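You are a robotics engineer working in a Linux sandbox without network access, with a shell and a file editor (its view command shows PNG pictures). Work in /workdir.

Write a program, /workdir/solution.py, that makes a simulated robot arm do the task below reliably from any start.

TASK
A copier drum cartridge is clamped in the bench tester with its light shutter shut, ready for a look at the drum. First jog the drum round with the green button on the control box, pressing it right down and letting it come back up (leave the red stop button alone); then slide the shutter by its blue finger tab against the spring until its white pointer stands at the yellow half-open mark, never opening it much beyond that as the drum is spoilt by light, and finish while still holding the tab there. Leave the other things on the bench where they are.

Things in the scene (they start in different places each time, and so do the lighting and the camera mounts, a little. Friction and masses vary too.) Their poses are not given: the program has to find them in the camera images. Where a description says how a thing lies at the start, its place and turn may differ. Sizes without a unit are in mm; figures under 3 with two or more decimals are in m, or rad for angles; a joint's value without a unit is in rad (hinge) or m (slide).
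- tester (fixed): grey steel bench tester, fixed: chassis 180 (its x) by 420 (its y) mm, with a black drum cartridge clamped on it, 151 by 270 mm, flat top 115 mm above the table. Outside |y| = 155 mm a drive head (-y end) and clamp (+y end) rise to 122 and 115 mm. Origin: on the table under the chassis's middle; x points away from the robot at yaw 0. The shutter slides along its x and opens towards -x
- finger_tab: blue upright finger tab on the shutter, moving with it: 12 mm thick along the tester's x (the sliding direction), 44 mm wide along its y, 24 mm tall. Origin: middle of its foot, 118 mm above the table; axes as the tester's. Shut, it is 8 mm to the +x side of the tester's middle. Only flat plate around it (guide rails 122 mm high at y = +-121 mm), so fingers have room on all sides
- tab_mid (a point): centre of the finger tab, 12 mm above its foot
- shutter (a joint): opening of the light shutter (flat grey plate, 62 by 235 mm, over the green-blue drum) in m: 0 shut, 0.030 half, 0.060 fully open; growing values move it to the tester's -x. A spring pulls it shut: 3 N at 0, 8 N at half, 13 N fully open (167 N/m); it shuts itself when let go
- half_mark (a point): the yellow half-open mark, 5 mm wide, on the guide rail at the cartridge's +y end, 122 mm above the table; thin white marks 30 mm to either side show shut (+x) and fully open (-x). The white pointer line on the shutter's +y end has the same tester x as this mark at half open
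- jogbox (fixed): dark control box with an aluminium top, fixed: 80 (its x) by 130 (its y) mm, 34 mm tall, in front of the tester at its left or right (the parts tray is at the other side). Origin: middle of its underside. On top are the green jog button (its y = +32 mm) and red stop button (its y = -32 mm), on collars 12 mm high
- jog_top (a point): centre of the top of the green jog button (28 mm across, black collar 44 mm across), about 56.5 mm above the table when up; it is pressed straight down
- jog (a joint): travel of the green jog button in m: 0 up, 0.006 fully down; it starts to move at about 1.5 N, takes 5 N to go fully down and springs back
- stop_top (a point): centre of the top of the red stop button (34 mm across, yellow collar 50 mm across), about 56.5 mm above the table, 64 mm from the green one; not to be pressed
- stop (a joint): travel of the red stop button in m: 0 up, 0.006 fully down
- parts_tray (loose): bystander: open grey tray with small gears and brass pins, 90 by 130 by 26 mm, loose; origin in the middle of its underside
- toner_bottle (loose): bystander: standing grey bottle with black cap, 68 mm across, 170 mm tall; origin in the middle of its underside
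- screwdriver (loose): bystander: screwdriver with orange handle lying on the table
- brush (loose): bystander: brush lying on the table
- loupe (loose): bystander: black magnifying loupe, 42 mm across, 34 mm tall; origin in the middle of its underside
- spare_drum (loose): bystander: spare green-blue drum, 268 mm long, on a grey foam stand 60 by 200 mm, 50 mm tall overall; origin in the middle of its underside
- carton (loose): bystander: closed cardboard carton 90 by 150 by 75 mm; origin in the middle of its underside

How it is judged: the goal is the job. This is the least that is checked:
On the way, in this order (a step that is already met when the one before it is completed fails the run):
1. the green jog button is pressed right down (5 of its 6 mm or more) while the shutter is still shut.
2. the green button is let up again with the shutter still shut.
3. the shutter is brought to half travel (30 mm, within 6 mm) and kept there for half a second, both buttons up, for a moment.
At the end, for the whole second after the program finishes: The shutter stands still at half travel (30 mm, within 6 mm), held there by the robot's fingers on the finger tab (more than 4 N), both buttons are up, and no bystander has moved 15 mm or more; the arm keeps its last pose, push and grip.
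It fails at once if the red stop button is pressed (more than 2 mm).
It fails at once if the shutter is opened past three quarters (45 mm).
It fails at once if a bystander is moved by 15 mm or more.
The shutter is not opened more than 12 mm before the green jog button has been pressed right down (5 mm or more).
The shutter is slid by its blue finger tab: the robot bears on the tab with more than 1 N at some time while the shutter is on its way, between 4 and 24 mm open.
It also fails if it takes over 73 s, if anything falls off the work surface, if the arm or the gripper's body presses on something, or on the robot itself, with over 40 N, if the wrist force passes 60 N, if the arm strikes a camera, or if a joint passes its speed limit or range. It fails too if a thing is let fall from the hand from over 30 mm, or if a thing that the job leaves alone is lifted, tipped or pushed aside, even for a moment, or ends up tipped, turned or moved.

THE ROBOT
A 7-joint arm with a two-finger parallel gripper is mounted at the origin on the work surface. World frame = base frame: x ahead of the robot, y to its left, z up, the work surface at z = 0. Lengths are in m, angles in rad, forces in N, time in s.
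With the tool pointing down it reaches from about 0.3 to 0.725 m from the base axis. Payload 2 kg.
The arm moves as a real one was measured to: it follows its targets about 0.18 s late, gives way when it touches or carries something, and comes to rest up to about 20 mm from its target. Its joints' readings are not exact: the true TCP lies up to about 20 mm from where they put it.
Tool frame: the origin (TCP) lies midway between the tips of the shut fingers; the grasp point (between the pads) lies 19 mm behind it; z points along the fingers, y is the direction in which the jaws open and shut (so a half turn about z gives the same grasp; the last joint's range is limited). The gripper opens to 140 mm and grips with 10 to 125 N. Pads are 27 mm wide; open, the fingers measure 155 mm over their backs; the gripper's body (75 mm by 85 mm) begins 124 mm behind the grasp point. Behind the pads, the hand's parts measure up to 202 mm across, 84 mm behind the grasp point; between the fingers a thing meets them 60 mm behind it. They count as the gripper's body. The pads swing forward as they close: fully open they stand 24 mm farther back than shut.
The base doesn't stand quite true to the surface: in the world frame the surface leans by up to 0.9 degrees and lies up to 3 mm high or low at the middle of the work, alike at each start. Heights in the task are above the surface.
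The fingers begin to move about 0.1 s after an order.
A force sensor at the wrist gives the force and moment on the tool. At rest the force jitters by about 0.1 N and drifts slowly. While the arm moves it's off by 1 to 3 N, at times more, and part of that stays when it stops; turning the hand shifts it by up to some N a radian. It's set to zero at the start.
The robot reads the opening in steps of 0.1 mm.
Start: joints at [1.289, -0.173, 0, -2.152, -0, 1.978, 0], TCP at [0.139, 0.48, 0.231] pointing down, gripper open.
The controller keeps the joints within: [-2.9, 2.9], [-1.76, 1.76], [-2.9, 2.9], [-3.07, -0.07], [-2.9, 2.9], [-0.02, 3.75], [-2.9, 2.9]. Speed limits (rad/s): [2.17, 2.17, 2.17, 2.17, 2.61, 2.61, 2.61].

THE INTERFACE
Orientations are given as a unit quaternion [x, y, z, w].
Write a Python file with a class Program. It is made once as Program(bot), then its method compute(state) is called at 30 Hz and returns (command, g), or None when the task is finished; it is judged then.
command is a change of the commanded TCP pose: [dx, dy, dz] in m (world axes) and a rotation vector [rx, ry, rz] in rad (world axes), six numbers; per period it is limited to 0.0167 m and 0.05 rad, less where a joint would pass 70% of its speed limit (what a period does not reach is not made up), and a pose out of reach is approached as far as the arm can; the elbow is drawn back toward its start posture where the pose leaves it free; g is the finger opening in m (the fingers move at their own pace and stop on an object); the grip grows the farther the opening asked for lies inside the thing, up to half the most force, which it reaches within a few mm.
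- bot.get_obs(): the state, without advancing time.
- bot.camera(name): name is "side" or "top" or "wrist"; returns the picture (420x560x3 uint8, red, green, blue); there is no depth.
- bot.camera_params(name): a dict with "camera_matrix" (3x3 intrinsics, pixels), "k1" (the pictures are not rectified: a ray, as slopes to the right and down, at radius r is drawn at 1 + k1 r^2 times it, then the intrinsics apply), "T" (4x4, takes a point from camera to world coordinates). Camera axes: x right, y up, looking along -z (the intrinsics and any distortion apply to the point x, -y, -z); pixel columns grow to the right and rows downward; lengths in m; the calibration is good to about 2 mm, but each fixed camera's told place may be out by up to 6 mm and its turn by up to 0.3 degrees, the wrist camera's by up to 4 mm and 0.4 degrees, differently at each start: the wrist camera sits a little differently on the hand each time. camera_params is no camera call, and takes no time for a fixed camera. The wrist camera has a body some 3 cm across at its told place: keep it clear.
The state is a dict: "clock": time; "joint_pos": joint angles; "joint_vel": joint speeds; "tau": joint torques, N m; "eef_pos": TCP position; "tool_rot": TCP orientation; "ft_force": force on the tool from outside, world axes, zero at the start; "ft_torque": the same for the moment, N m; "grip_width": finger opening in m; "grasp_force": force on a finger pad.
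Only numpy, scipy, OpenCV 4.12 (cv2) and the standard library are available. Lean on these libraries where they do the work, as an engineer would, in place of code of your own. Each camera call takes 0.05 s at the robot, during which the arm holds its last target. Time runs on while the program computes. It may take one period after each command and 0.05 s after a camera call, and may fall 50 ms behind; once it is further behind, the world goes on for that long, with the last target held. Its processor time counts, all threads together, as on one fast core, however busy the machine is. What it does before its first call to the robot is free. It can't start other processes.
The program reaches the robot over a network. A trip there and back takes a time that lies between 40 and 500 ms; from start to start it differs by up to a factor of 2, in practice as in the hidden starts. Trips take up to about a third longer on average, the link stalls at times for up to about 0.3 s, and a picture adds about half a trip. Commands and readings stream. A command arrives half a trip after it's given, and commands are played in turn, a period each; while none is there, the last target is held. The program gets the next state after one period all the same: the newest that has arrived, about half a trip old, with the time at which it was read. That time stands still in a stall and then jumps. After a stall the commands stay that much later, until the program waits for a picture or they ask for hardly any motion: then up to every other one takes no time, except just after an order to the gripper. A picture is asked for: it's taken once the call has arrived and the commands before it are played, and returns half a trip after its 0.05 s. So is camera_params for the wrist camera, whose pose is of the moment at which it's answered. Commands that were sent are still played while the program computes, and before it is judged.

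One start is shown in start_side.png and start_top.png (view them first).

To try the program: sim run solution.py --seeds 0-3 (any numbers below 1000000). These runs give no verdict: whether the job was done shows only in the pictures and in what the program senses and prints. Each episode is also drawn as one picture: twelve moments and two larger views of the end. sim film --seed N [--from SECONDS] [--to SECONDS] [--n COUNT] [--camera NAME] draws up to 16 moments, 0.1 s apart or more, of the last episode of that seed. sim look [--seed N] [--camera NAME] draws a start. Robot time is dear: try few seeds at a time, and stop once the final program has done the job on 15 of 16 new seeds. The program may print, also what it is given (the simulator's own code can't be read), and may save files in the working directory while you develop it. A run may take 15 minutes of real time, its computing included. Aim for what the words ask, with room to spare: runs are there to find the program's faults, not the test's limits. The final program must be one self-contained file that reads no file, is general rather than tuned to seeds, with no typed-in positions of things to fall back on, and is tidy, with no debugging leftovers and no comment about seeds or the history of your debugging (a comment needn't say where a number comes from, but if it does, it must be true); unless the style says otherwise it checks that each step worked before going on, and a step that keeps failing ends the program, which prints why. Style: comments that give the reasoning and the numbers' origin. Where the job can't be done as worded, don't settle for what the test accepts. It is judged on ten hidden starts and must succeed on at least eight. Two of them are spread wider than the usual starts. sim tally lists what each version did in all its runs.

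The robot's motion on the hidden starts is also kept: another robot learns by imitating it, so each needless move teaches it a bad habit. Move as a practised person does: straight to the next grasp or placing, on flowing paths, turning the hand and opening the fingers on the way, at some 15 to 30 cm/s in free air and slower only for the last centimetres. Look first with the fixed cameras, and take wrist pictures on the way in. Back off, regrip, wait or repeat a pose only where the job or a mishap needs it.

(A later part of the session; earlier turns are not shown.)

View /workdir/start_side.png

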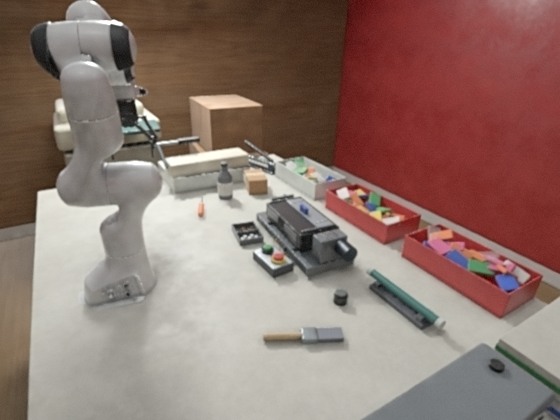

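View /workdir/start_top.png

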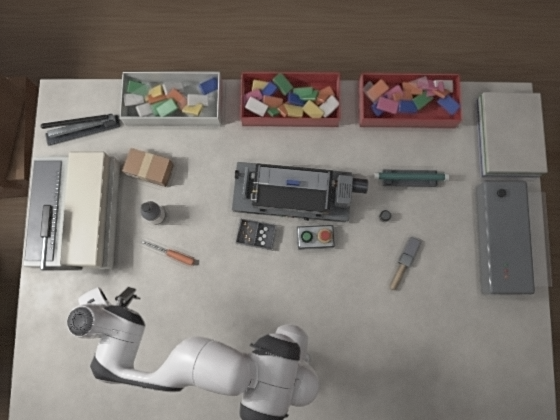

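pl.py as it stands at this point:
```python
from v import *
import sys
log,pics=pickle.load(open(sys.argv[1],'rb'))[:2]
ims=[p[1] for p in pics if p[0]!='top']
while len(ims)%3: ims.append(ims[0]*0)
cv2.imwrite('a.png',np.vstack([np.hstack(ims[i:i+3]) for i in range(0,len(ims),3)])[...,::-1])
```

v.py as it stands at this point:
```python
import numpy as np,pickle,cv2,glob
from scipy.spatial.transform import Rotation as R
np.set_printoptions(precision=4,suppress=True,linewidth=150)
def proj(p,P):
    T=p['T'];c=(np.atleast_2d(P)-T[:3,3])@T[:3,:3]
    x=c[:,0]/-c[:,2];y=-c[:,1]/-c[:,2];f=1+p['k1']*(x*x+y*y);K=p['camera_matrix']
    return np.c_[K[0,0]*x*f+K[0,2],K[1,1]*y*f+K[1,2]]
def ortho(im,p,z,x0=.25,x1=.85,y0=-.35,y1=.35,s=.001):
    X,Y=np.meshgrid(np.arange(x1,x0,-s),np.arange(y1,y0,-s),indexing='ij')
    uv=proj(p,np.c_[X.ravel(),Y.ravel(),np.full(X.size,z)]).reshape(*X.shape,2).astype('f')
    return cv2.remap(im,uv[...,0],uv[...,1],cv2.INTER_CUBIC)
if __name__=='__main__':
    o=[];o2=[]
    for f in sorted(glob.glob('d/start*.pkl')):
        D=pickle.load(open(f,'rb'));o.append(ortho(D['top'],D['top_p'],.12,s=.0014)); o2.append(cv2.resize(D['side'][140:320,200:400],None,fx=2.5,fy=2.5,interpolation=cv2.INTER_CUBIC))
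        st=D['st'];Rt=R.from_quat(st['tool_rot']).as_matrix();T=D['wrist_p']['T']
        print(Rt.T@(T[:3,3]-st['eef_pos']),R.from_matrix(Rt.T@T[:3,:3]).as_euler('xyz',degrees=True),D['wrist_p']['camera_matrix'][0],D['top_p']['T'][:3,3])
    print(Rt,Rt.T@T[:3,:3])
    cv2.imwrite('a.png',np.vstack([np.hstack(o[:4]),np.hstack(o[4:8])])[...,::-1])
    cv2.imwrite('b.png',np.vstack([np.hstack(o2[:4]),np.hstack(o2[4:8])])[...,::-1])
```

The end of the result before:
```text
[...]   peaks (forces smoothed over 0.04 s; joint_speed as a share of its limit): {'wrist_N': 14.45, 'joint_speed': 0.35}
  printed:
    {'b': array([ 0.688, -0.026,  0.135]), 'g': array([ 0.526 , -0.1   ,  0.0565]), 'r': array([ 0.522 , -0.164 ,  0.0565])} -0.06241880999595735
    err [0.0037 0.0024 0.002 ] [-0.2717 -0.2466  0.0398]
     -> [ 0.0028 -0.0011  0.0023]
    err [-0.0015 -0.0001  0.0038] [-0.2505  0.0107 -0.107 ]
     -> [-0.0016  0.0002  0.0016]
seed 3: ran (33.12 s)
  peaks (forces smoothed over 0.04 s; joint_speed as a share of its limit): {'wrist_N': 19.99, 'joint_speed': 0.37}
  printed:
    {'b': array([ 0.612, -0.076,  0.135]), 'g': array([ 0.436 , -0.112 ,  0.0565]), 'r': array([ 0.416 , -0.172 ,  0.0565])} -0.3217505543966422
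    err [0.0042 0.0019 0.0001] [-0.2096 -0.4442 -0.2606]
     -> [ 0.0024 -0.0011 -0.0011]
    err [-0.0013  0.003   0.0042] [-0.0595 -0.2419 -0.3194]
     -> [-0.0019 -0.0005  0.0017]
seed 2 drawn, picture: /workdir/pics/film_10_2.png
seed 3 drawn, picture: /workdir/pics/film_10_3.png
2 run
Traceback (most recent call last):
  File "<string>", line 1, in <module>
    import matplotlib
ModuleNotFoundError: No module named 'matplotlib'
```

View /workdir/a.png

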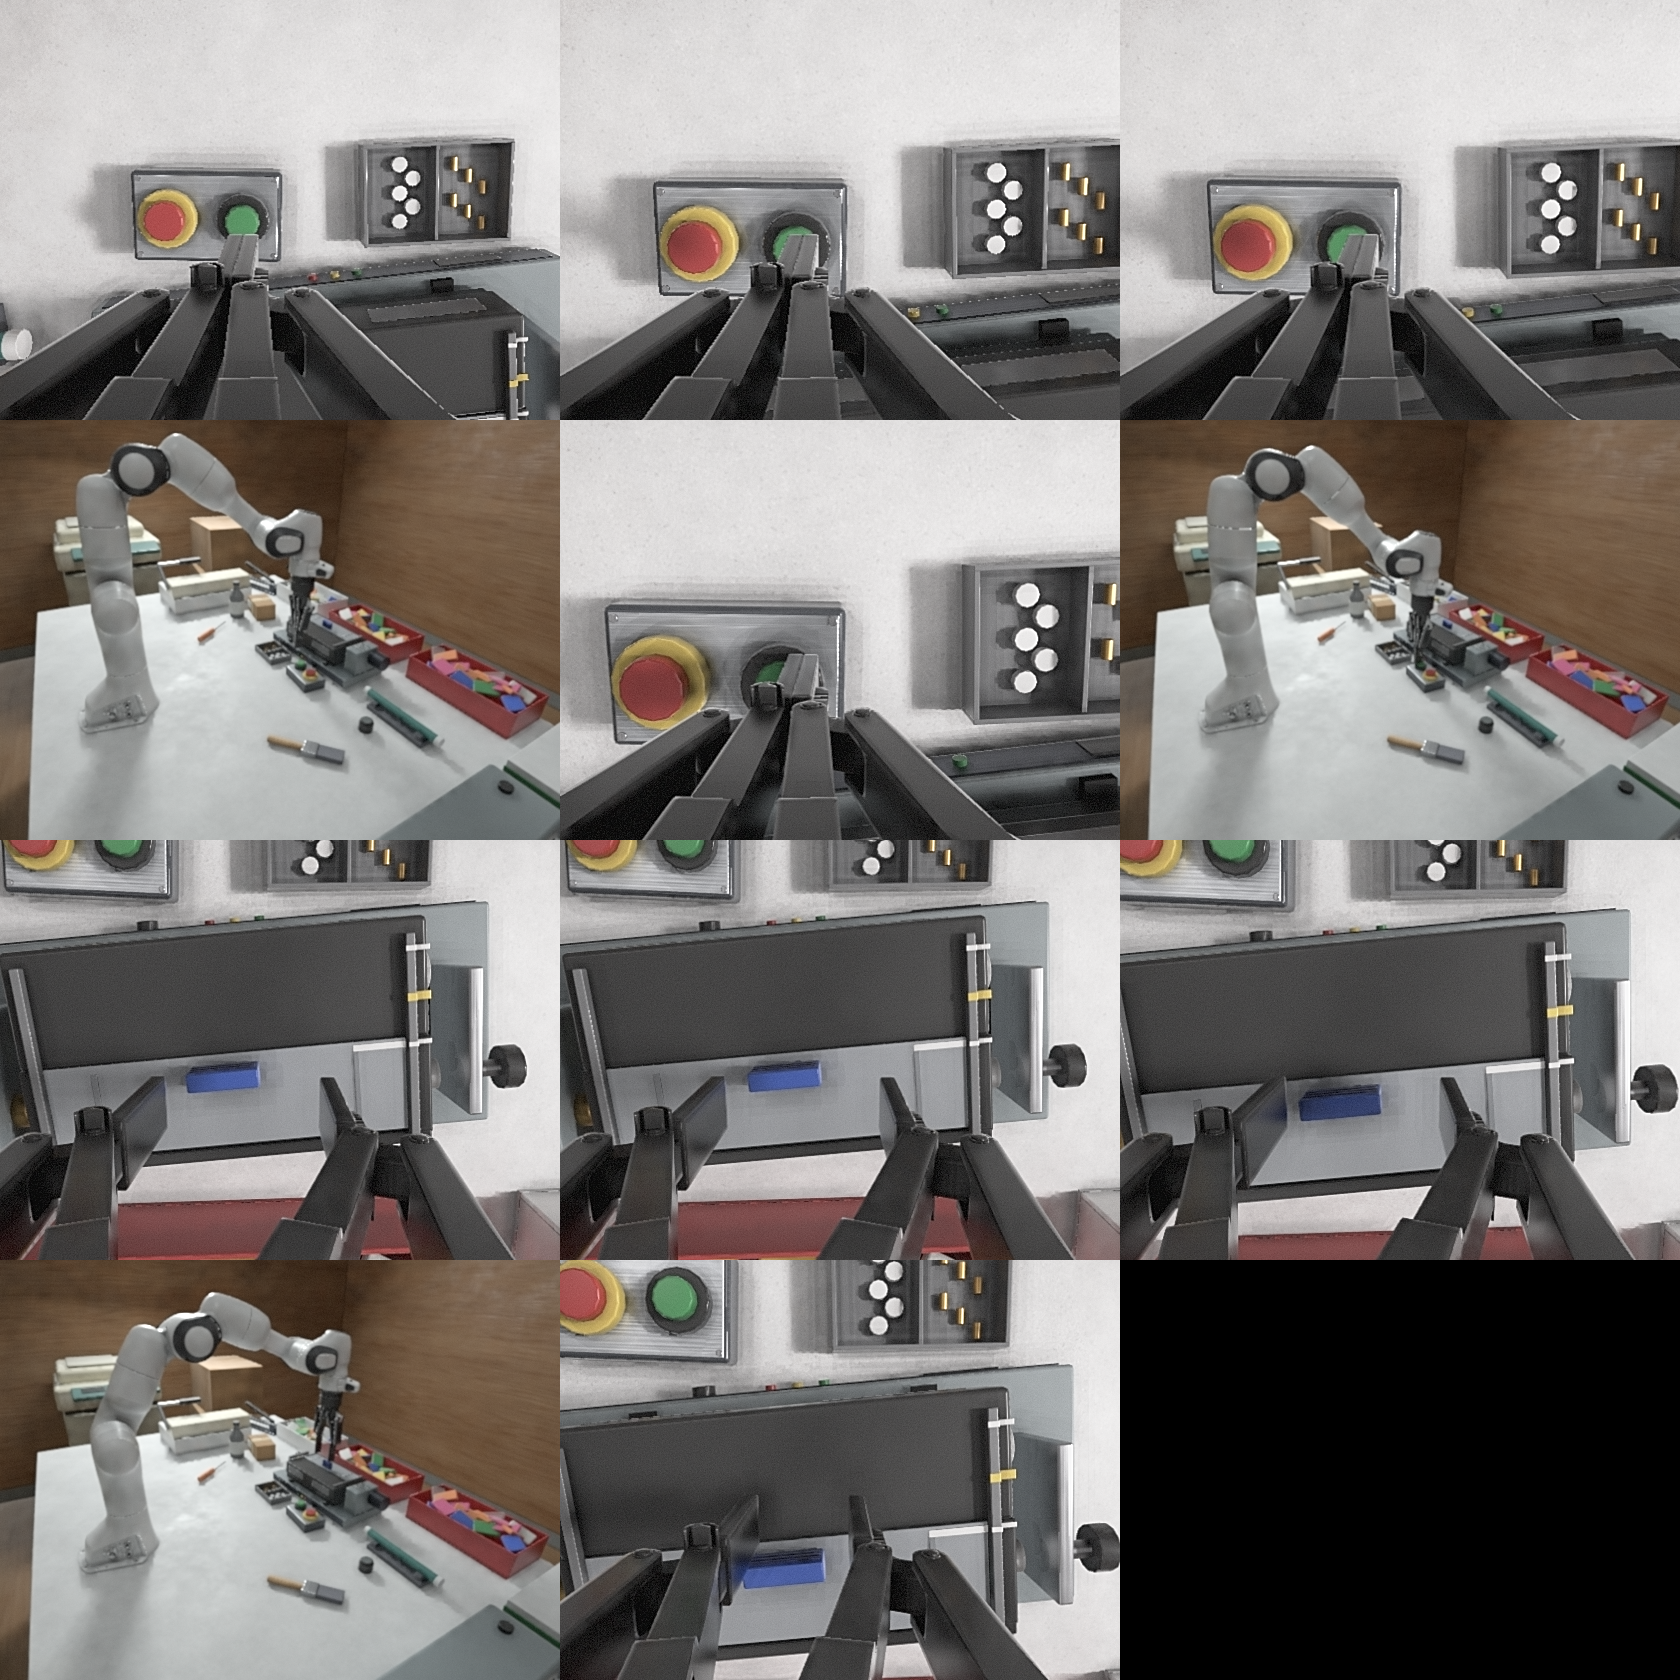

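```bash
cd /workdir; python3 pl.py d/p1_01.pkl; cat > lg.py <<'E'
from v import *
import sys
log,pics=pickle.load(open(sys.argv[1],'rb'))[:2]
a,b,k=map(int,sys.argv[2:5])
print([(p[0],p[4],round(p[3]['clock'],2)) for p in pics])
for i,(st,p,q,g) in list(enumerate(log))[a:b:k]:
    print(i,'%.2f'%st['clock'],(p*1000).round(1),(st['eef_pos']*1000).round(1),((st['eef_pos']-p)*1000).round(1),np.degrees((R.from_quat(st['tool_rot'])*R.from_quat(q).inv()).as_rotvec()).round(1),st['ft_force'].round(1),'%.1f %.1f'%(st['grip_width']*1000,st['grasp_force']))
E
python3 lg.py d/p1_01.pkl 0 225 5;python3 lg.py d/p1_01.pkl 225 400 2; python3 lg.py d/p1_01.pkl 400 800 6
```

View /workdir/a.png

```text
[('top', 0, 0.41), ('wrist', 120, 5.03), ('wrist', 180, 8.11), ('wrist', 222, 10.63), ('side', 222, 11.53), ('wrist', 350, 16.64), ('side', 350, 17.62), ('wrist', 461, 21.94), ('wrist', 503, 24.35), ('wrist', 563, 27.25), ('side', 563, 28.18), ('wrist', 638, 31.27)]
0 0.00 [139.  480.1 229. ] [139.  480.1 229. ] [-0.  0.  0.] [-0.  0.  0.] [0. 0. 0.] 139.9 0.0
5 0.58 [139.8 478.5 228.9] [139.  480.1 229. ] [-0.8  1.6  0.1] [-0.   0.   0.2] [-0.1 -0.1  0.1] 139.9 0.0
10 0.75 [143.5 471.1 228.6] [139.  480.1 229. ] [-4.5  8.9  0.3] [-0.   0.   1.4] [-0. -0.  0.] 139.9 0.0
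15 0.90 [151.5 455.  228. ] [139.  480.1 229. ] [-12.6  25.    0.9] [-0.   0.   3.9] [-0.   0.  -0.5] 126.0 0.0
20 1.06 [164.7 428.7 227. ] [139.  480.1 229. ] [-25.8  51.3   1.9] [-0.  0.  8.] [ 0.  -0.1 -0.5] 86.4 0.0
25 1.23 [183.1 392.  225.6] [139.1 480.  228.9] [-44.1  87.9   3.2] [-0.   0.  13.7] [-0.3  0.1  0. ] 42.6 0.0
30 1.35 [206.3 345.9 223.9] [140.7 478.3 227.6] [-65.6 132.4   3.8] [-0.2  0.2 20.6] [-0.7  0.   0.6] 13.5 0.0
35 1.58 [233.3 292.1 221.8] [153.  461.5 223.3] [-80.2 169.3   1.5] [-0.6  0.7 25.9] [-1.3  0.3  0.3] 0.0 0.0
40 1.74 [262.9 233.1 219.6] [167.5 437.7 222.5] [-95.3 204.6   2.9] [-0.5  1.  31. ] [ 0.7 -0.8  0.7] 0.0 0.0
45 1.92 [293.7 171.7 217.3] [190.8 399.5 222.6] [-102.9  227.8    5.3] [-0.4  1.  34.4] [ 0.2 -0.5 -1.6] 0.0 0.0
50 2.08 [324.2 110.9 215. ] [217.2 355.4 222. ] [-107.   244.5    7. ] [-0.2  0.7 37. ] [-1.7  1.2  0.2] 0.0 0.0
55 2.23 [352.9  53.7 212.8] [245.7 301.5 220.7] [-107.2  247.8    7.9] [-0.1  0.7 37.9] [ 0.5 -0.5  0.5] 0.0 0.0
60 2.38 [378.5   2.7 210.9] [271.8 248.3 219.5] [-106.6  245.6    8.6] [ 0.   0.6 38.1] [-0.3  0.5  0.7] 0.0 0.0
65 2.58 [399.8 -39.8 209.2] [309.5 167.9 217.2] [-90.3 207.7   8. ] [ 0.4  0.1 32.9] [ 0.9 -0.7 -2.1] 0.0 0.0
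70 2.74 [416.2 -72.4 208. ] [334.1 107.7 215. ] [-82.1 180.1   7. ] [ 0.6 -0.1 29.2] [1.3 0.2 0.8] 0.0 0.0
75 2.88 [427.3 -94.6 207.2] [346.9  60.2 211.7] [-80.4 154.8   4.5] [ 0.8  0.2 25.6] [-0.1 -1.9 -1.7] 0.0 0.0
80 3.08 [ 433.5 -106.9  206.7] [369.5   1.9 211.1] [-64.  108.9   4.4] [ 1.4 -0.4 18. ] [-2.5 -1.8 -0. ] 0.0 0.0
85 3.24 [ 435.8 -111.5  206.5] [389.5 -40.  210.4] [-46.2  71.5   3.9] [ 1.  -0.6 12.4] [ 0.6 -1.8 -0.5] 0.0 0.0
90 3.40 [ 436.  -112.   206.5] [405.  -72.5 208.5] [-31.   39.5   2. ] [ 0.3 -0.4  7.8] [-0.6 -1.4 -0.6] 0.0 0.0
95 3.56 [ 436.  -112.   206.5] [416.2 -93.5 206.5] [-19.8  18.5  -0. ] [-0.  -0.1  4.4] [-0.5 -0.1  0. ] 0.0 0.0
100 3.73 [ 436.  -112.   206.5] [ 423.7 -107.4  204.5] [-12.3   4.6  -2. ] [-0.1  0.3  1.9] [ 0.3 -0.7  0.2] 0.0 0.0
105 3.86 [ 436.  -112.   206.5] [ 426.2 -111.9  203.9] [-9.8  0.1 -2.6] [-0.1  0.4  0.9] [-0.2 -0.3 -0.7] 0.0 0.0
110 4.07 [ 436.  -112.   206.5] [ 427.4 -112.3  204.3] [-8.6 -0.3 -2.2] [-0.2  0.5  0.3] [ 0.1 -0.3 -0.3] 0.0 0.0
115 4.21 [ 436.  -112.   206.5] [ 427.4 -111.7  204.8] [-8.6  0.3 -1.7] [-0.3  0.5  0. ] [ 0.1 -0.  -0.2] 0.0 0.0
120 4.42 [ 436.  -112.   206.5] [ 427.3 -111.6  205.3] [-8.7  0.4 -1.2] [-0.4  0.5 -0.4] [-0.4 -0.3 -0.2] 0.0 0.0
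125 5.62 [ 436.  -112.   201.3] [ 427.2 -112.2  205. ] [-8.8 -0.2  3.7] [-0.5  0.6 -0.6] [-0.2 -0.1 -0.4] 0.0 0.0
130 5.76 [ 436. -112.  183.] [ 427.2 -112.2  205. ] [-8.8 -0.2 22.1] [-0.5  0.6 -0.6] [-0.1 -0.1 -0.3] 0.0 0.0
135 5.93 [ 436.  -112.   155.9] [ 427.2 -112.1  205. ] [-8.8 -0.1 49.1] [-0.5  0.6 -0.7] [-0.2  0.  -0.3] 0.0 0.0
140 6.11 [ 436.  -112.   131.2] [ 428.2 -112.2  204.5] [-7.8 -0.2 73.3] [-0.4  0.5 -0.6] [-0.1 -0.1  0.2] 0.0 0.0
145 6.28 [ 436.  -112.   118.2] [ 431.1 -113.1  199.4] [-4.9 -1.1 81.1] [-0.5  0.4 -0.7] [-0.1  0.1  0.7] 0.0 0.0
150 6.45 [ 436.  -112.   116.5] [ 433.5 -113.6  179.2] [-2.5 -1.6 62.7] [-0.6  0.3 -0.6] [ 0.3 -0.7  0.1] 0.0 0.0
155 6.62 [ 436.  -112.   116.5] [ 433.5 -113.6  150.8] [-2.5 -1.6 34.3] [-0.6  0.4 -0.6] [0.4 0.8 0.1] 0.0 0.0
160 6.77 [ 436.  -112.   116.5] [ 432.4 -113.6  130.2] [-3.6 -1.6 13.7] [-0.6  0.7 -0.6] [ 0.6  0.7 -0.7] 0.0 0.0
165 6.95 [ 436.  -112.   116.5] [ 431.4 -113.7  116.9] [-4.6 -1.7  0.4] [-0.6  1.  -0.6] [-0.2 -0.1 -1.3] 0.0 0.0
170 7.08 [ 436.  -112.   116.5] [ 431.6 -113.8  115.9] [-4.4 -1.8 -0.6] [-0.6  1.1 -0.6] [ 0.  -0.5  0.1] 0.0 0.0
175 7.26 [ 436.  -112.   116.5] [ 431.8 -113.9  116.2] [-4.2 -1.9 -0.3] [-0.6  1.  -0.6] [-0.1 -0.5 -0.2] 0.0 0.0
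180 7.42 [ 436.  -112.   116.5] [ 431.8 -113.9  116.4] [-4.2 -1.9 -0.1] [-0.6  1.  -0.6] [-0.2 -0.4 -0.3] 0.0 0.0
185 8.78 [ 436.9 -111.6  116.5] [ 432. -114.  117.] [-4.9 -2.3  0.4] [-0.6  0.9 -0.6] [-0.1 -0.4 -0.3] 0.0 0.0
190 8.95 [ 438.9 -110.7  116.6] [ 432. -114.  117.] [-6.9 -3.3  0.4] [-0.6  0.9 -0.6] [-0.2 -0.5 -0.3] 0.0 0.0
195 9.12 [ 440.1 -110.2  116.6] [ 432.  -113.9  117. ] [-8.1 -3.8  0.4] [-0.6  0.9 -0.6] [ 0.  -0.5 -0.5] 0.0 0.0
200 9.28 [ 440.2 -110.1  116.6] [ 432.1 -113.6  117. ] [-8.  -3.5  0.4] [-0.6  0.9 -0.6] [-0.4 -0.7 -0.4] 0.0 0.0
205 9.47 [ 440.2 -110.1  116.6] [ 432.8 -112.3  117.3] [-7.4 -2.1  0.6] [-0.5  0.9 -0.6] [-0.3 -0.6 -0.3] 0.0 0.0
210 9.63 [ 440.2 -110.1  116.6] [ 433.4 -111.1  117.4] [-6.8 -1.   0.8] [-0.5  0.8 -0.6] [-0.2 -0.2 -0.2] 0.0 0.0
215 9.78 [ 440.2 -110.1  116.6] [ 433.6 -110.8  117.5] [-6.6 -0.6  0.9] [-0.5  0.8 -0.6] [-0.1 -0.3 -0.2] 0.0 0.0
220 9.94 [ 440.2 -110.1  116.6] [ 433.6 -110.9  117.6] [-6.6 -0.7  1. ] [-0.5  0.8 -0.6] [-0.1 -0.4 -0.1] 0.0 0.0
[('top', 0, 0.41), ('wrist', 120, 5.03), ('wrist', 180, 8.11), ('wrist', 222, 10.63), ('side', 222, 11.53), ('wrist', 350, 16.64), ('side', 350, 17.62), ('wrist', 461, 21.94), ('wrist', 503, 24.35), ('wrist', 563, 27.25), ('side', 563, 28.18), ('wrist', 638, 31.27)]
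225 11.73 [ 440.2 -110.1  113.4] [ 433.6 -111.   117.7] [-6.6 -0.9  4.3] [-0.6  0.8 -0.6] [-0.1 -0.3 -0.3] 0.0 0.0
227 11.77 [ 440.2 -110.1  111.8] [ 433.5 -111.   117.7] [-6.6 -0.9  5.9] [-0.6  0.8 -0.6] [-0.1 -0.4 -0.3] 0.0 0.0
229 11.83 [ 440.2 -110.1  110.2] [ 433.5 -111.   117.7] [-6.6 -0.9  7.5] [-0.6  0.8 -0.6] [-0.2 -0.4 -0.3] 0.0 0.0
231 11.88 [ 440.2 -110.1  108.6] [ 433.5 -111.   117.7] [-6.6 -0.9  9.1] [-0.6  0.8 -0.6] [-0.1 -0.3 -0.2] 0.0 0.0
233 11.91 [ 440.2 -110.1  107. ] [ 433.5 -111.   117.7] [-6.6 -0.9 10.7] [-0.6  0.8 -0.6] [-0.1 -0.3 -0.4] 0.0 0.0
235 11.97 [ 440.2 -110.1  105.4] [ 433.5 -111.   117.7] [-6.6 -0.9 12.3] [-0.6  0.8 -0.6] [-0.1 -0.3 -0.4] 0.0 0.0
237 12.07 [ 440.2 -110.1  103.8] [ 433.6 -111.   117.7] [-6.6 -0.9 13.9] [-0.6  0.8 -0.6] [-0.1 -0.4 -0.3] 0.0 0.0
239 12.19 [ 440.2 -110.1  102.2] [ 434.  -111.1  117.2] [-6.1 -0.9 15. ] [-0.6  0.7 -0.6] [-0.1 -0.4 -0. ] 0.0 0.0
241 12.26 [ 440.2 -110.1  100.6] [ 434.4 -111.2  116.4] [-5.7 -1.  15.8] [-0.6  0.7 -0.6] [-0.1 -0.2  0.3] 0.0 0.0
243 12.32 [ 440.2 -110.1   99. ] [ 434.8 -111.3  115.3] [-5.3 -1.1 16.3] [-0.6  0.7 -0.6] [ 0.1 -0.3 -0.2] 0.0 0.0
245 12.39 [ 440.2 -110.1   97.4] [ 435.  -111.3  114.1] [-5.1 -1.2 16.7] [-0.6  0.8 -0.6] [-0.1 -0.  -0.1] 0.0 0.0
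247 12.47 [ 440.2 -110.1   95.8] [ 435.3 -111.4  112.8] [-4.9 -1.3 17. ] [-0.6  0.8 -0.6] [-0.3 -0.4 -0.5] 0.0 0.0
249 12.53 [ 440.2 -110.1   94.2] [ 435.6 -111.5  111.7] [-4.5 -1.4 17.5] [-0.6  0.8 -0.6] [-0.2 -0.3 -0.1] 0.0 0.0
251 12.60 [ 440.2 -110.1   92.6] [ 436.  -111.6  110.4] [-4.2 -1.5 17.8] [-0.6  0.8 -0.6] [ 0.1 -0.2 -0.3] 0.0 0.0
253 12.67 [ 440.2 -110.1   91. ] [ 436.2 -111.7  108.9] [-3.9 -1.6 17.9] [-0.6  0.8 -0.6] [-0.  -0.2 -0.2] 0.0 0.0
255 12.73 [ 440.2 -110.1   89.4] [ 436.4 -111.7  107.3] [-3.8 -1.6 17.9] [-0.6  0.8 -0.6] [ 0.  -0.2 -0.4] 0.0 0.0
257 12.79 [ 440.2 -110.1   87.8] [ 436.4 -111.7  105.8] [-3.8 -1.6 18. ] [-0.6  0.8 -0.6] [-0.2 -0.2  0.1] 0.0 0.0
259 12.82 [ 440.2 -110.1   86.2] [ 436.4 -111.7  105.2] [-3.8 -1.6 19. ] [-0.6  0.8 -0.6] [-0.4 -0.3 -0.3] 0.0 0.0
261 12.88 [ 440.2 -110.1   84.6] [ 436.4 -111.7  103.5] [-3.8 -1.6 18.9] [-0.6  0.8 -0.6] [ 0.1 -0.1 -0.5] 0.0 0.0
263 12.98 [ 440.2 -110.1   83. ] [ 436.4 -111.7  101.1] [-3.8 -1.6 18.1] [-0.6  0.8 -0.6] [ 0.3 -0.1 -0.5] 0.0 0.0
265 13.06 [ 440.2 -110.1   81.4] [ 436.4 -111.7   99.5] [-3.8 -1.6 18.1] [-0.6  0.8 -0.6] [-0.1 -0.3 -0.3] 0.0 0.0
267 13.12 [ 440.2 -110.1   79.8] [ 436.4 -111.7   98. ] [-3.8 -1.6 18.2] [-0.6  0.8 -0.6] [-0.3 -0.6 -0. ] 0.0 0.0
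269 13.19 [ 440.2 -110.1   78.2] [ 436.4 -111.7   96.5] [-3.7 -1.6 18.2] [-0.6  0.8 -0.6] [-0.  -0.3 -0.5] 0.0 0.0
271 13.26 [ 440.2 -110.1   76.6] [ 436.4 -111.7   94.9] [-3.7 -1.6 18.3] [-0.6  0.8 -0.6] [-0.6 -0.8 -0.7] 0.0 0.0
273 13.32 [ 440.2 -110.1   75. ] [ 436.4 -111.7   93.5] [-3.7 -1.6 18.5] [-0.6  0.8 -0.6] [-0.5 -0.7  0. ] 0.0 0.0
275 13.38 [ 440.2 -110.1   73.4] [ 436.4 -111.7   91.9] [-3.7 -1.6 18.5] [-0.6  0.8 -0.6] [ 0.3 -0.6 -0.1] 0.0 0.0
277 13.43 [ 440.2 -110.1   71.8] [ 436.4 -111.7   90.7] [-3.7 -1.6 18.9] [-0.6  0.8 -0.6] [ 0.2 -0.5 -0.2] 0.0 0.0
279 13.48 [ 440.2 -110.1   70.2] [ 436.4 -111.7   89.5] [-3.7 -1.6 19.3] [-0.6  0.8 -0.6] [ 0.3 -0.3 -0.2] 0.0 0.0
281 13.55 [ 440.2 -110.1   68.6] [ 436.4 -111.7   87.9] [-3.7 -1.6 19.3] [-0.6  0.8 -0.6] [-0.3 -0.3 -0.7] 0.0 0.0
283 13.65 [ 440.2 -110.1   67. ] [ 436.5 -111.7   85.5] [-3.7 -1.6 18.5] [-0.6  0.8 -0.6] [ 0.4 -0.1 -0.4] 0.0 0.0
285 13.72 [ 440.2 -110.1   65.4] [ 436.5 -111.7   83.7] [-3.7 -1.6 18.3] [-0.6  0.8 -0.6] [-0.3 -0.4 -0.6] 0.0 0.0
287 13.79 [ 440.2 -110.1   63.8] [ 436.5 -111.7   82.1] [-3.7 -1.6 18.3] [-0.6  0.8 -0.6] [-0.4 -0.7  0.5] 0.0 0.0
289 13.87 [ 440.2 -110.1   62.2] [ 436.5 -111.7   80.3] [-3.7 -1.6 18.1] [-0.6  0.8 -0.6] [-0.3 -0.6 -0.3] 0.0 0.0
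291 13.93 [ 440.2 -110.1   60.6] [ 436.5 -111.7   78.7] [-3.6 -1.6 18.1] [-0.6  0.8 -0.6] [-0.3 -0.1 -0.1] 0.0 0.0
293 13.97 [ 440.2 -110.1   59. ] [ 436.5 -111.7   77.7] [-3.6 -1.6 18.7] [-0.6  0.8 -0.6] [-0.4  0.1 -0.4] 0.0 0.0
295 14.04 [ 440.2 -110.1   57.4] [ 436.5 -111.7   76.1] [-3.6 -1.6 18.7] [-0.6  0.8 -0.6] [-0.6  0.2 -0.1] 0.0 0.0
297 14.08 [ 440.2 -110.1   55.8] [ 436.5 -111.7   75.1] [-3.6 -1.6 19.3] [-0.6  0.8 -0.6] [-0.8  0.1 -0.2] 0.0 0.0
299 14.15 [ 440.2 -110.1   54.2] [ 436.5 -111.7   73.5] [-3.6 -1.6 19.3] [-0.6  0.8 -0.6] [-0.6 -0.2 -0.2] 0.0 0.0
301 14.24 [ 440.2 -110.1   52.6] [ 436.6 -111.7   71.3] [-3.6 -1.6 18.7] [-0.6  0.8 -0.6] [-0.2 -0.4 -0.7] 0.0 0.0
303 14.31 [ 440.2 -110.1   51. ] [ 436.6 -111.7   69.7] [-3.6 -1.6 18.7] [-0.6  0.8 -0.6] [ 0.2 -0.1 -0.6] 0.0 0.0
305 14.38 [ 440.2 -110.1   49.4] [ 436.6 -111.7   67.9] [-3.6 -1.6 18.5] [-0.6  0.8 -0.6] [ 0.  -0.3 -0.1] 0.0 0.0
307 14.45 [ 440.2 -110.1   47.8] [ 436.6 -111.7   66.3] [-3.6 -1.6 18.5] [-0.6  0.8 -0.6] [-0.2 -0.2 -0.4] 0.0 0.0
309 14.51 [ 440.2 -110.1   46.2] [ 436.6 -111.7   64.9] [-3.6 -1.6 18.7] [-0.6  0.8 -0.6] [-0.4  0.2 -0.4] 0.0 0.0
311 14.57 [ 440.2 -110.1   44.6] [ 436.6 -111.7   63.3] [-3.6 -1.6 18.7] [-0.6  0.8 -0.6] [-0.4 -0.5 -0.3] 0.0 0.0
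313 14.62 [ 440.2 -110.1   43. ] [ 436.6 -111.7   62.3] [-3.5 -1.6 19.3] [-0.6  0.8 -0.6] [-0.2 -0.5 -0.4] 0.0 0.0
315 14.68 [ 440.2 -110.1   41.4] [ 436.7 -111.7   60.7] [-3.5 -1.5 19.3] [-0.6  0.8 -0.6] [-0.9 -0.1  1.1] 0.0 0.9
317 14.75 [ 440.2 -110.1   39.8] [ 436.7 -111.7   59.7] [-3.5 -1.5 19.9] [-0.6  0.8 -0.6] [-1.1  0.4  1.8] 0.0 1.1
319 14.82 [ 440.2 -110.1   38.2] [ 436.7 -111.6   59. ] [-3.5 -1.5 20.8] [-0.6  0.8 -0.6] [-1.3 -0.2  2.3] 0.0 1.3
321 14.91 [ 440.2 -110.1   36.6] [ 436.7 -111.6   58.1] [-3.5 -1.5 21.5] [-0.6  0.8 -0.6] [-1.4 -0.1  2.9] 0.0 1.6
323 14.93 [ 440.2 -110.1   35. ] [ 436.7 -111.6   57.9] [-3.5 -1.5 22.9] [-0.6  0.8 -0.6] [-1.6 -0.1  3.2] 0.0 1.7
325 14.93 [ 440.2 -110.1   33.4] [ 436.7 -111.6   57.9] [-3.5 -1.5 24.5] [-0.6  0.8 -0.6] [-1.6 -0.1  3.2] 0.0 1.7
327 14.93 [ 440.2 -110.1   31.8] [ 436.7 -111.6   57.9] [-3.5 -1.5 26.1] [-0.6  0.8 -0.6] [-1.6 -0.1  3.2] 0.0 1.7
329 15.18 [ 440.2 -110.1   31. ] [ 436.8 -111.6   55.1] [-3.4 -1.4 24.1] [-0.6  0.7 -0.6] [-4.5  0.6 11.1] 0.0 5.3
331 15.24 [ 440.2 -110.1   31. ] [ 436.8 -111.6   55.1] [-3.4 -1.4 24.1] [-0.6  0.7 -0.6] [-4.4  0.5 10.7] 0.0 5.4
333 15.32 [ 440.2 -110.1   31. ] [ 436.7 -111.6   55.1] [-3.4 -1.4 24.1] [-0.6  0.7 -0.6] [-4.1  0.6 10.9] 0.0 5.5
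335 15.38 [ 440.2 -110.1   31. ] [ 436.7 -111.6   55.1] [-3.4 -1.4 24.1] [-0.6  0.7 -0.6] [-3.9  0.6 11. ] 0.0 5.6
337 15.40 [ 440.2 -110.1   31. ] [ 436.7 -111.6   55.1] [-3.4 -1.4 24.1] [-0.6  0.7 -0.6] [-4.1  0.5 10.9] 0.0 5.6
339 15.47 [ 440.2 -110.1   31. ] [ 436.7 -111.6   55. ] [-3.4 -1.4 24. ] [-0.6  0.7 -0.6] [-3.8  0.5 11.3] 0.0 5.7
341 15.50 [ 440.2 -110.1   31. ] [ 436.7 -111.6   55. ] [-3.4 -1.4 24. ] [-0.6  0.7 -0.6] [-3.9  0.6 11.7] 0.0 5.9
343 15.57 [ 440.2 -110.1   31. ] [ 436.7 -111.5   55. ] [-3.4 -1.4 24. ] [-0.6  0.7 -0.6] [-4.6  0.6 13.5] 0.0 6.8
345 15.72 [ 440.2 -110.1   31. ] [ 436.7 -111.5   54.9] [-3.4 -1.4 23.9] [-0.6  0.6 -0.6] [-5.5  0.8 16.6] 0.0 8.4
347 15.80 [ 440.2 -110.1   31. ] [ 436.7 -111.5   54.8] [-3.4 -1.4 23.8] [-0.6  0.6 -0.6] [-6.1  1.  18.4] 0.0 9.3
349 15.87 [ 440.2 -110.1   31. ] [ 436.7 -111.5   54.8] [-3.4 -1.4 23.8] [-0.6  0.6 -0.6] [-6.3  1.1 18.7] 0.0 9.4
351 17.65 [ 440.2 -110.1   31.3] [ 436.7 -111.6   54.8] [-3.4 -1.4 23.6] [-0.6  0.6 -0.6] [-6.2  1.1 18.6] 0.0 9.3
353 17.73 [ 440.2 -110.1   33. ] [ 436.7 -111.6   54.8] [-3.4 -1.4 21.9] [-0.6  0.6 -0.6] [-6.3  1.1 18.6] 0.0 9.3
355 17.80 [ 440.2 -110.1   37. ] [ 436.7 -111.6   54.8] [-3.4 -1.4 17.8] [-0.6  0.6 -0.6] [-6.3  1.1 18.7] 0.0 9.3
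357 17.82 [ 440.2 -110.1   43.9] [ 436.7 -111.6   54.8] [-3.4 -1.4 10.9] [-0.6  0.6 -0.6] [-6.2  1.1 18.5] 0.0 9.3
359 17.88 [ 440.2 -110.1   53.8] [ 436.7 -111.6   54.8] [-3.4 -1.4  1. ] [-0.6  0.6 -0.6] [-6.1  1.  18.6] 0.0 9.3
361 17.95 [ 440.2 -110.1   66.5] [ 436.7 -111.6   54.8] [ -3.4  -1.4 -11.6] [-0.6  0.6 -0.6] [-6.3  1.1 18.7] 0.0 9.3
363 18.00 [ 440.2 -110.1   81.4] [ 436.7 -111.6   54.8] [ -3.4  -1.4 -26.6] [-0.6  0.6 -0.6] [-6.2  1.1 18.6] 0.0 9.3
365 18.07 [ 440.2 -110.1   98. ] [ 436.7 -111.6   54.8] [ -3.4  -1.4 -43.2] [-0.6  0.6 -0.6] [-6.3  0.9 18.8] 0.0 9.3
367 18.14 [ 440.2 -110.1  115.5] [ 436.7 -111.6   54.8] [ -3.4  -1.4 -60.7] [-0.6  0.6 -0.6] [-6.2  1.  18.6] 0.0 9.3
369 18.21 [ 440.2 -110.1  133. ] [ 436.7 -111.6   54.8] [ -3.4  -1.4 -78.1] [-0.6  0.6 -0.6] [-6.2  1.1 18.7] 0.0 9.3
371 18.32 [ 440.2 -110.1  149.6] [ 436.8 -111.6   55. ] [ -3.3  -1.4 -94.6] [-0.6  0.6 -0.6] [-5.6  1.1 14.6] 0.0 7.3
373 18.38 [ 440.2 -110.1  164.5] [ 436.9 -111.6   55.1] [  -3.2   -1.5 -109.4] [-0.6  0.6 -0.6] [-5.3  1.  10.8] 0.0 5.4
375 18.44 [ 440.2 -110.1  177.2] [ 437.  -111.6   55.3] [  -3.1   -1.5 -121.9] [-0.6  0.6 -0.6] [-4.9  0.9  6.7] 0.0 3.4
377 18.50 [ 440.2 -110.1  187.1] [ 437.1 -111.6   55.8] [  -3.1   -1.5 -131.3] [-0.6  0.6 -0.6] [-2.8  0.3  3.6] -0.0 2.3
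379 18.57 [ 440.2 -110.1  194. ] [ 437.1 -111.7   58.3] [  -3.1   -1.5 -135.7] [-0.6  0.5 -0.6] [-2.   0.3  1.2] -0.0 1.5
381 18.66 [ 440.2 -110.1  198.1] [ 438.4 -112.1   68.4] [  -1.8   -2.  -129.6] [-0.6  0.5 -0.6] [-0.8  0.8 -2. ] -0.0 0.0
383 18.73 [ 440.2 -110.1  199.7] [ 440.4 -112.6   80.9] [   0.3   -2.5 -118.8] [-0.6  0.4 -0.6] [ 0.3  0.3 -2.9] -0.0 0.0
385 18.75 [ 440.2 -110.1  200. ] [ 441.2 -112.8   86.6] [   1.    -2.7 -113.4] [-0.6  0.4 -0.6] [-0.6  0.2 -2.7] -0.0 0.0
387 18.82 [ 440.3 -110.1  200. ] [ 443.  -113.3  103.6] [  2.7  -3.2 -96.4] [-0.6  0.4 -0.7] [-0.  -0.5 -0.3] -0.0 0.0
389 18.88 [ 441.2 -109.9  200. ] [ 444.8 -113.7  121. ] [  3.6  -3.8 -78.9] [-0.7  0.1 -0.7] [ 0.3  0.2 -0.7] -0.0 0.0
391 18.95 [ 443.5 -109.5  199.9] [ 445.3 -113.8  137.5] [  1.8  -4.3 -62.4] [-0.7 -0.1 -0.7] [0.8 0.4 0.6] -0.0 0.0
393 19.02 [ 447.4 -108.7  199.8] [ 445.  -113.7  154.8] [ -2.4  -5.  -45. ] [-0.7 -0.3 -0.7] [ 0.1 -0.6  0.5] -0.0 0.0
395 19.09 [ 453.3 -107.5  199.6] [ 444.7 -113.6  168.5] [ -8.6  -6.1 -31.2] [-0.8 -0.4 -0.7] [-0.4 -0.7 -0.3] -0.0 0.0
397 19.17 [ 461.1 -106.   199.4] [ 444.4 -113.6  181. ] [-16.7  -7.6 -18.4] [-0.8 -0.6 -0.7] [ 0.4 -0.6  0.3] -0.0 0.0
399 19.23 [ 470.8 -104.1  199.1] [ 444.3 -113.5  189.1] [-26.4  -9.5 -10. ] [-0.9 -0.8 -0.7] [-0.3 -1.1  0.9] -0.0 0.0
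[('top', 0, 0.41), ('wrist', 120, 5.03), ('wrist', 180, 8.11), ('wrist', 222, 10.63), ('side', 222, 11.53), ('wrist', 350, 16.64), ('side', 350, 17.62), ('wrist', 461, 21.94), ('wrist', 503, 24.35), ('wrist', 563, 27.25), ('side', 563, 28.18), ('wrist', 638, 31.27)]
400 19.28 [ 476.2 -103.   199. ] [ 444.3 -113.5  193. ] [-31.9 -10.5  -5.9] [-0.9 -0.9 -0.7] [-0.3 -0.7  1.1] -0.0 0.0
406 19.49 [515.4 -95.2 197.8] [ 444.3 -113.2  196.3] [-71.  -18.   -1.5] [-0.9 -1.  -0.7] [-0.1 -0.6 -0.5] 41.1 0.0
412 19.62 [557.5 -86.8 196.6] [ 445.5 -111.9  196.6] [-111.9  -25.1    0. ] [-0.9 -1.  -0.5] [-0.6 -0.5 -0.4] 73.6 0.0
418 19.87 [591.1 -80.2 195.6] [ 464.4 -106.9  199.4] [-126.7  -26.8    3.8] [-0.9 -1.3  0.2] [-0.5 -0.2 -0.1] 74.9 0.0
424 20.09 [608.7 -76.7 195.1] [ 504.3 -100.7  200. ] [-104.4  -24.     4.9] [-1.  -1.7  0.9] [-0.5 -0.9 -1.2] 74.9 0.0
430 20.28 [612. -76. 195.] [545.8 -92.2 197.3] [-66.2 -16.2   2.3] [-0.9 -1.8  1. ] [-0.4 -0.3 -1.1] 74.9 0.0
436 20.50 [612. -76. 195.] [584.8 -83.2 192.9] [-27.2  -7.2  -2.1] [-0.5 -1.5  1. ] [ 0.  -0.3  0.7] 74.9 0.0
442 20.67 [612. -76. 195.] [603.5 -79.8 190.3] [-8.5 -3.8 -4.7] [-0.3 -1.3  1. ] [ 0.3 -0.8 -0.4] 74.9 0.0
448 20.80 [612. -76. 195.] [610.7 -79.1 189.3] [-1.3 -3.1 -5.7] [-0.2 -1.2  1. ] [ 0.5 -0.5 -0.9] 74.9 0.0
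454 21.10 [612. -76. 195.] [613.2 -79.2 190.6] [ 1.2 -3.2 -4.4] [-0.2 -1.1  1. ] [-0.1 -0.3 -0.2] 74.9 0.0
460 21.28 [612. -76. 195.] [613.3 -79.  190.8] [ 1.3 -3.  -4.2] [-0.2 -1.1  1. ] [-0.2 -0.3 -0.3] 74.9 0.0
466 22.48 [611.7 -75.4 195.9] [613.4 -78.1 190.8] [ 1.7 -2.7 -5.1] [-0.2 -1.1  1.1] [ 0.1 -0.3 -0.2] 74.9 0.0
472 22.63 [610.9 -73.7 198.3] [613.4 -78.1 190.8] [ 2.5 -4.4 -7.5] [-0.2 -1.1  1.1] [ 0.1 -0.3 -0.1] 74.9 0.0
478 22.87 [610.7 -73.  199.2] [613.4 -78.1 190.8] [ 2.8 -5.  -8.4] [-0.2 -1.1  1.1] [ 0.1 -0.3 -0.3] 74.9 0.0
484 23.07 [610.7 -73.  199.2] [613.4 -77.6 191.1] [ 2.7 -4.5 -8.1] [-0.2 -1.1  1.1] [ 0.1 -0.2 -0.4] 74.9 0.0
490 23.25 [610.7 -73.  199.2] [613.6 -76.2 192.2] [ 2.9 -3.2 -7. ] [-0.2 -1.1  1.1] [ 0.3  0.1 -0.2] 74.9 0.0
496 23.48 [610.7 -73.  199.2] [613.9 -75.2 193.2] [ 3.2 -2.1 -6. ] [-0.2 -1.1  1.1] [ 0.2 -0.2 -0.5] 74.9 0.0
502 23.68 [610.7 -73.  199.2] [613.9 -75.4 193.3] [ 3.2 -2.4 -5.9] [-0.3 -1.1  1.1] [ 0.2 -0.3 -0.5] 74.9 0.0
508 24.90 [610.7 -73.  196.9] [613.8 -75.7 193.2] [ 3.2 -2.6 -3.6] [-0.3 -1.   1.1] [-0.  -0.1 -0.3] 74.9 0.0
514 25.11 [610.7 -73.  186.5] [613.8 -75.7 193.2] [ 3.2 -2.6  6.7] [-0.3 -1.   1.1] [ 0.1 -0.1 -0.3] 74.9 0.0
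520 25.30 [610.7 -73.  171.9] [613.8 -75.7 193.2] [ 3.2 -2.7 21.3] [-0.3 -1.   1.1] [-0.  -0.1 -0.3] 74.9 0.0
526 25.50 [610.7 -73.  161.5] [613.8 -75.8 193.2] [ 3.1 -2.7 31.7] [-0.3 -1.   1.1] [-0.1 -0.2 -0.2] 74.9 0.0
532 25.68 [610.7 -73.  159.2] [613.  -75.7 189.9] [ 2.3 -2.7 30.7] [-0.3 -0.7  1.1] [-0.  -0.8  0.8] 74.9 0.0
538 25.87 [610.7 -73.  159.2] [608.9 -75.2 178.6] [-1.7 -2.2 19.4] [-0.1  0.3  1.1] [-0.2 -0.8  0. ] 74.9 0.0
544 26.10 [610.7 -73.  159.2] [607.9 -75.1 163. ] [-2.7 -2.   3.8] [-0.1  0.7  1.1] [ 0.1  0.7 -1.4] 74.9 0.0
550 26.30 [610.7 -73.  159.2] [607.7 -75.1 158.6] [-2.9 -2.  -0.6] [-0.1  0.8  1.1] [-0.1 -0.1 -0.7] 74.9 0.0
556 26.48 [610.7 -73.  159.2] [607.9 -75.1 158.7] [-2.7 -2.1 -0.5] [-0.1  0.8  1.1] [-0.  -0.2 -0.3] 74.9 0.0
562 26.63 [610.7 -73.  159.2] [607.9 -75.1 158.7] [-2.7 -2.1 -0.5] [-0.1  0.8  1.1] [-0.  -0.1 -0.4] 74.9 0.0
568 28.35 [610.1 -73.  159.2] [607.9 -75.3 158.7] [-2.1 -2.2 -0.5] [-0.1  0.8  1.1] [ 0.1 -0.3 -0.4] 74.9 0.0
574 28.52 [607.  -73.  159.2] [607.9 -75.3 158.7] [ 0.9 -2.2 -0.5] [-0.1  0.8  1.1] [-0.  -0.4 -0.4] 74.9 0.0
580 28.75 [601.1 -73.  159.2] [607.9 -75.3 158.7] [ 6.8 -2.2 -0.5] [-0.1  0.8  1.1] [ 0.1 -0.3 -0.5] 45.5 0.0
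586 28.88 [593.8 -73.  159.2] [607.9 -75.3 158.7] [14.2 -2.3 -0.5] [-0.1  0.8  1.1] [ 0.  -0.2 -0.3] 45.0 0.0
592 29.15 [587.  -73.  159.2] [607.2 -75.6 157.6] [20.2 -2.5 -1.6] [-0.1  0.9  1. ] [-0.1  0.  -0.3] 45.0 0.0
598 29.36 [582.4 -73.  159.2] [604.3 -75.9 154.6] [21.9 -2.9 -4.6] [-0.1  1.   1. ] [ 0.3 -0.5  0. ] 45.0 0.0
604 29.53 [580.7 -73.  159.2] [599.1 -76.1 153.8] [18.4 -3.  -5.4] [-0.1  1.1  0.9] [-0.1 -0.4 -0.4] 45.0 0.0
610 29.68 [580.7 -73.  159.2] [594.  -76.1 154.4] [13.4 -3.  -4.8] [-0.2  1.1  0.9] [ 0.4 -0.  -0.4] 45.0 0.0
616 29.95 [580.7 -73.  159.2] [585.8 -75.9 155.5] [ 5.2 -2.9 -3.7] [-0.2  1.1  0.8] [ 0.3 -0.3  0.1] 45.0 0.0
622 30.16 [580.7 -73.  159.2] [583.  -75.8 155.6] [ 2.3 -2.8 -3.6] [-0.2  1.1  0.8] [-0.1 -0.6  0.1] 45.0 0.0
628 30.33 [580.7 -73.  159.2] [582.5 -75.8 155.4] [ 1.8 -2.7 -3.8] [-0.2  1.1  0.8] [ 0.  -0.5 -0.3] 45.0 0.0
634 30.52 [580.7 -73.  159.2] [582.4 -75.8 155.3] [ 1.8 -2.8 -3.9] [-0.2  1.1  0.8] [ 0.1 -0.4 -0.3] 45.0 0.0
```

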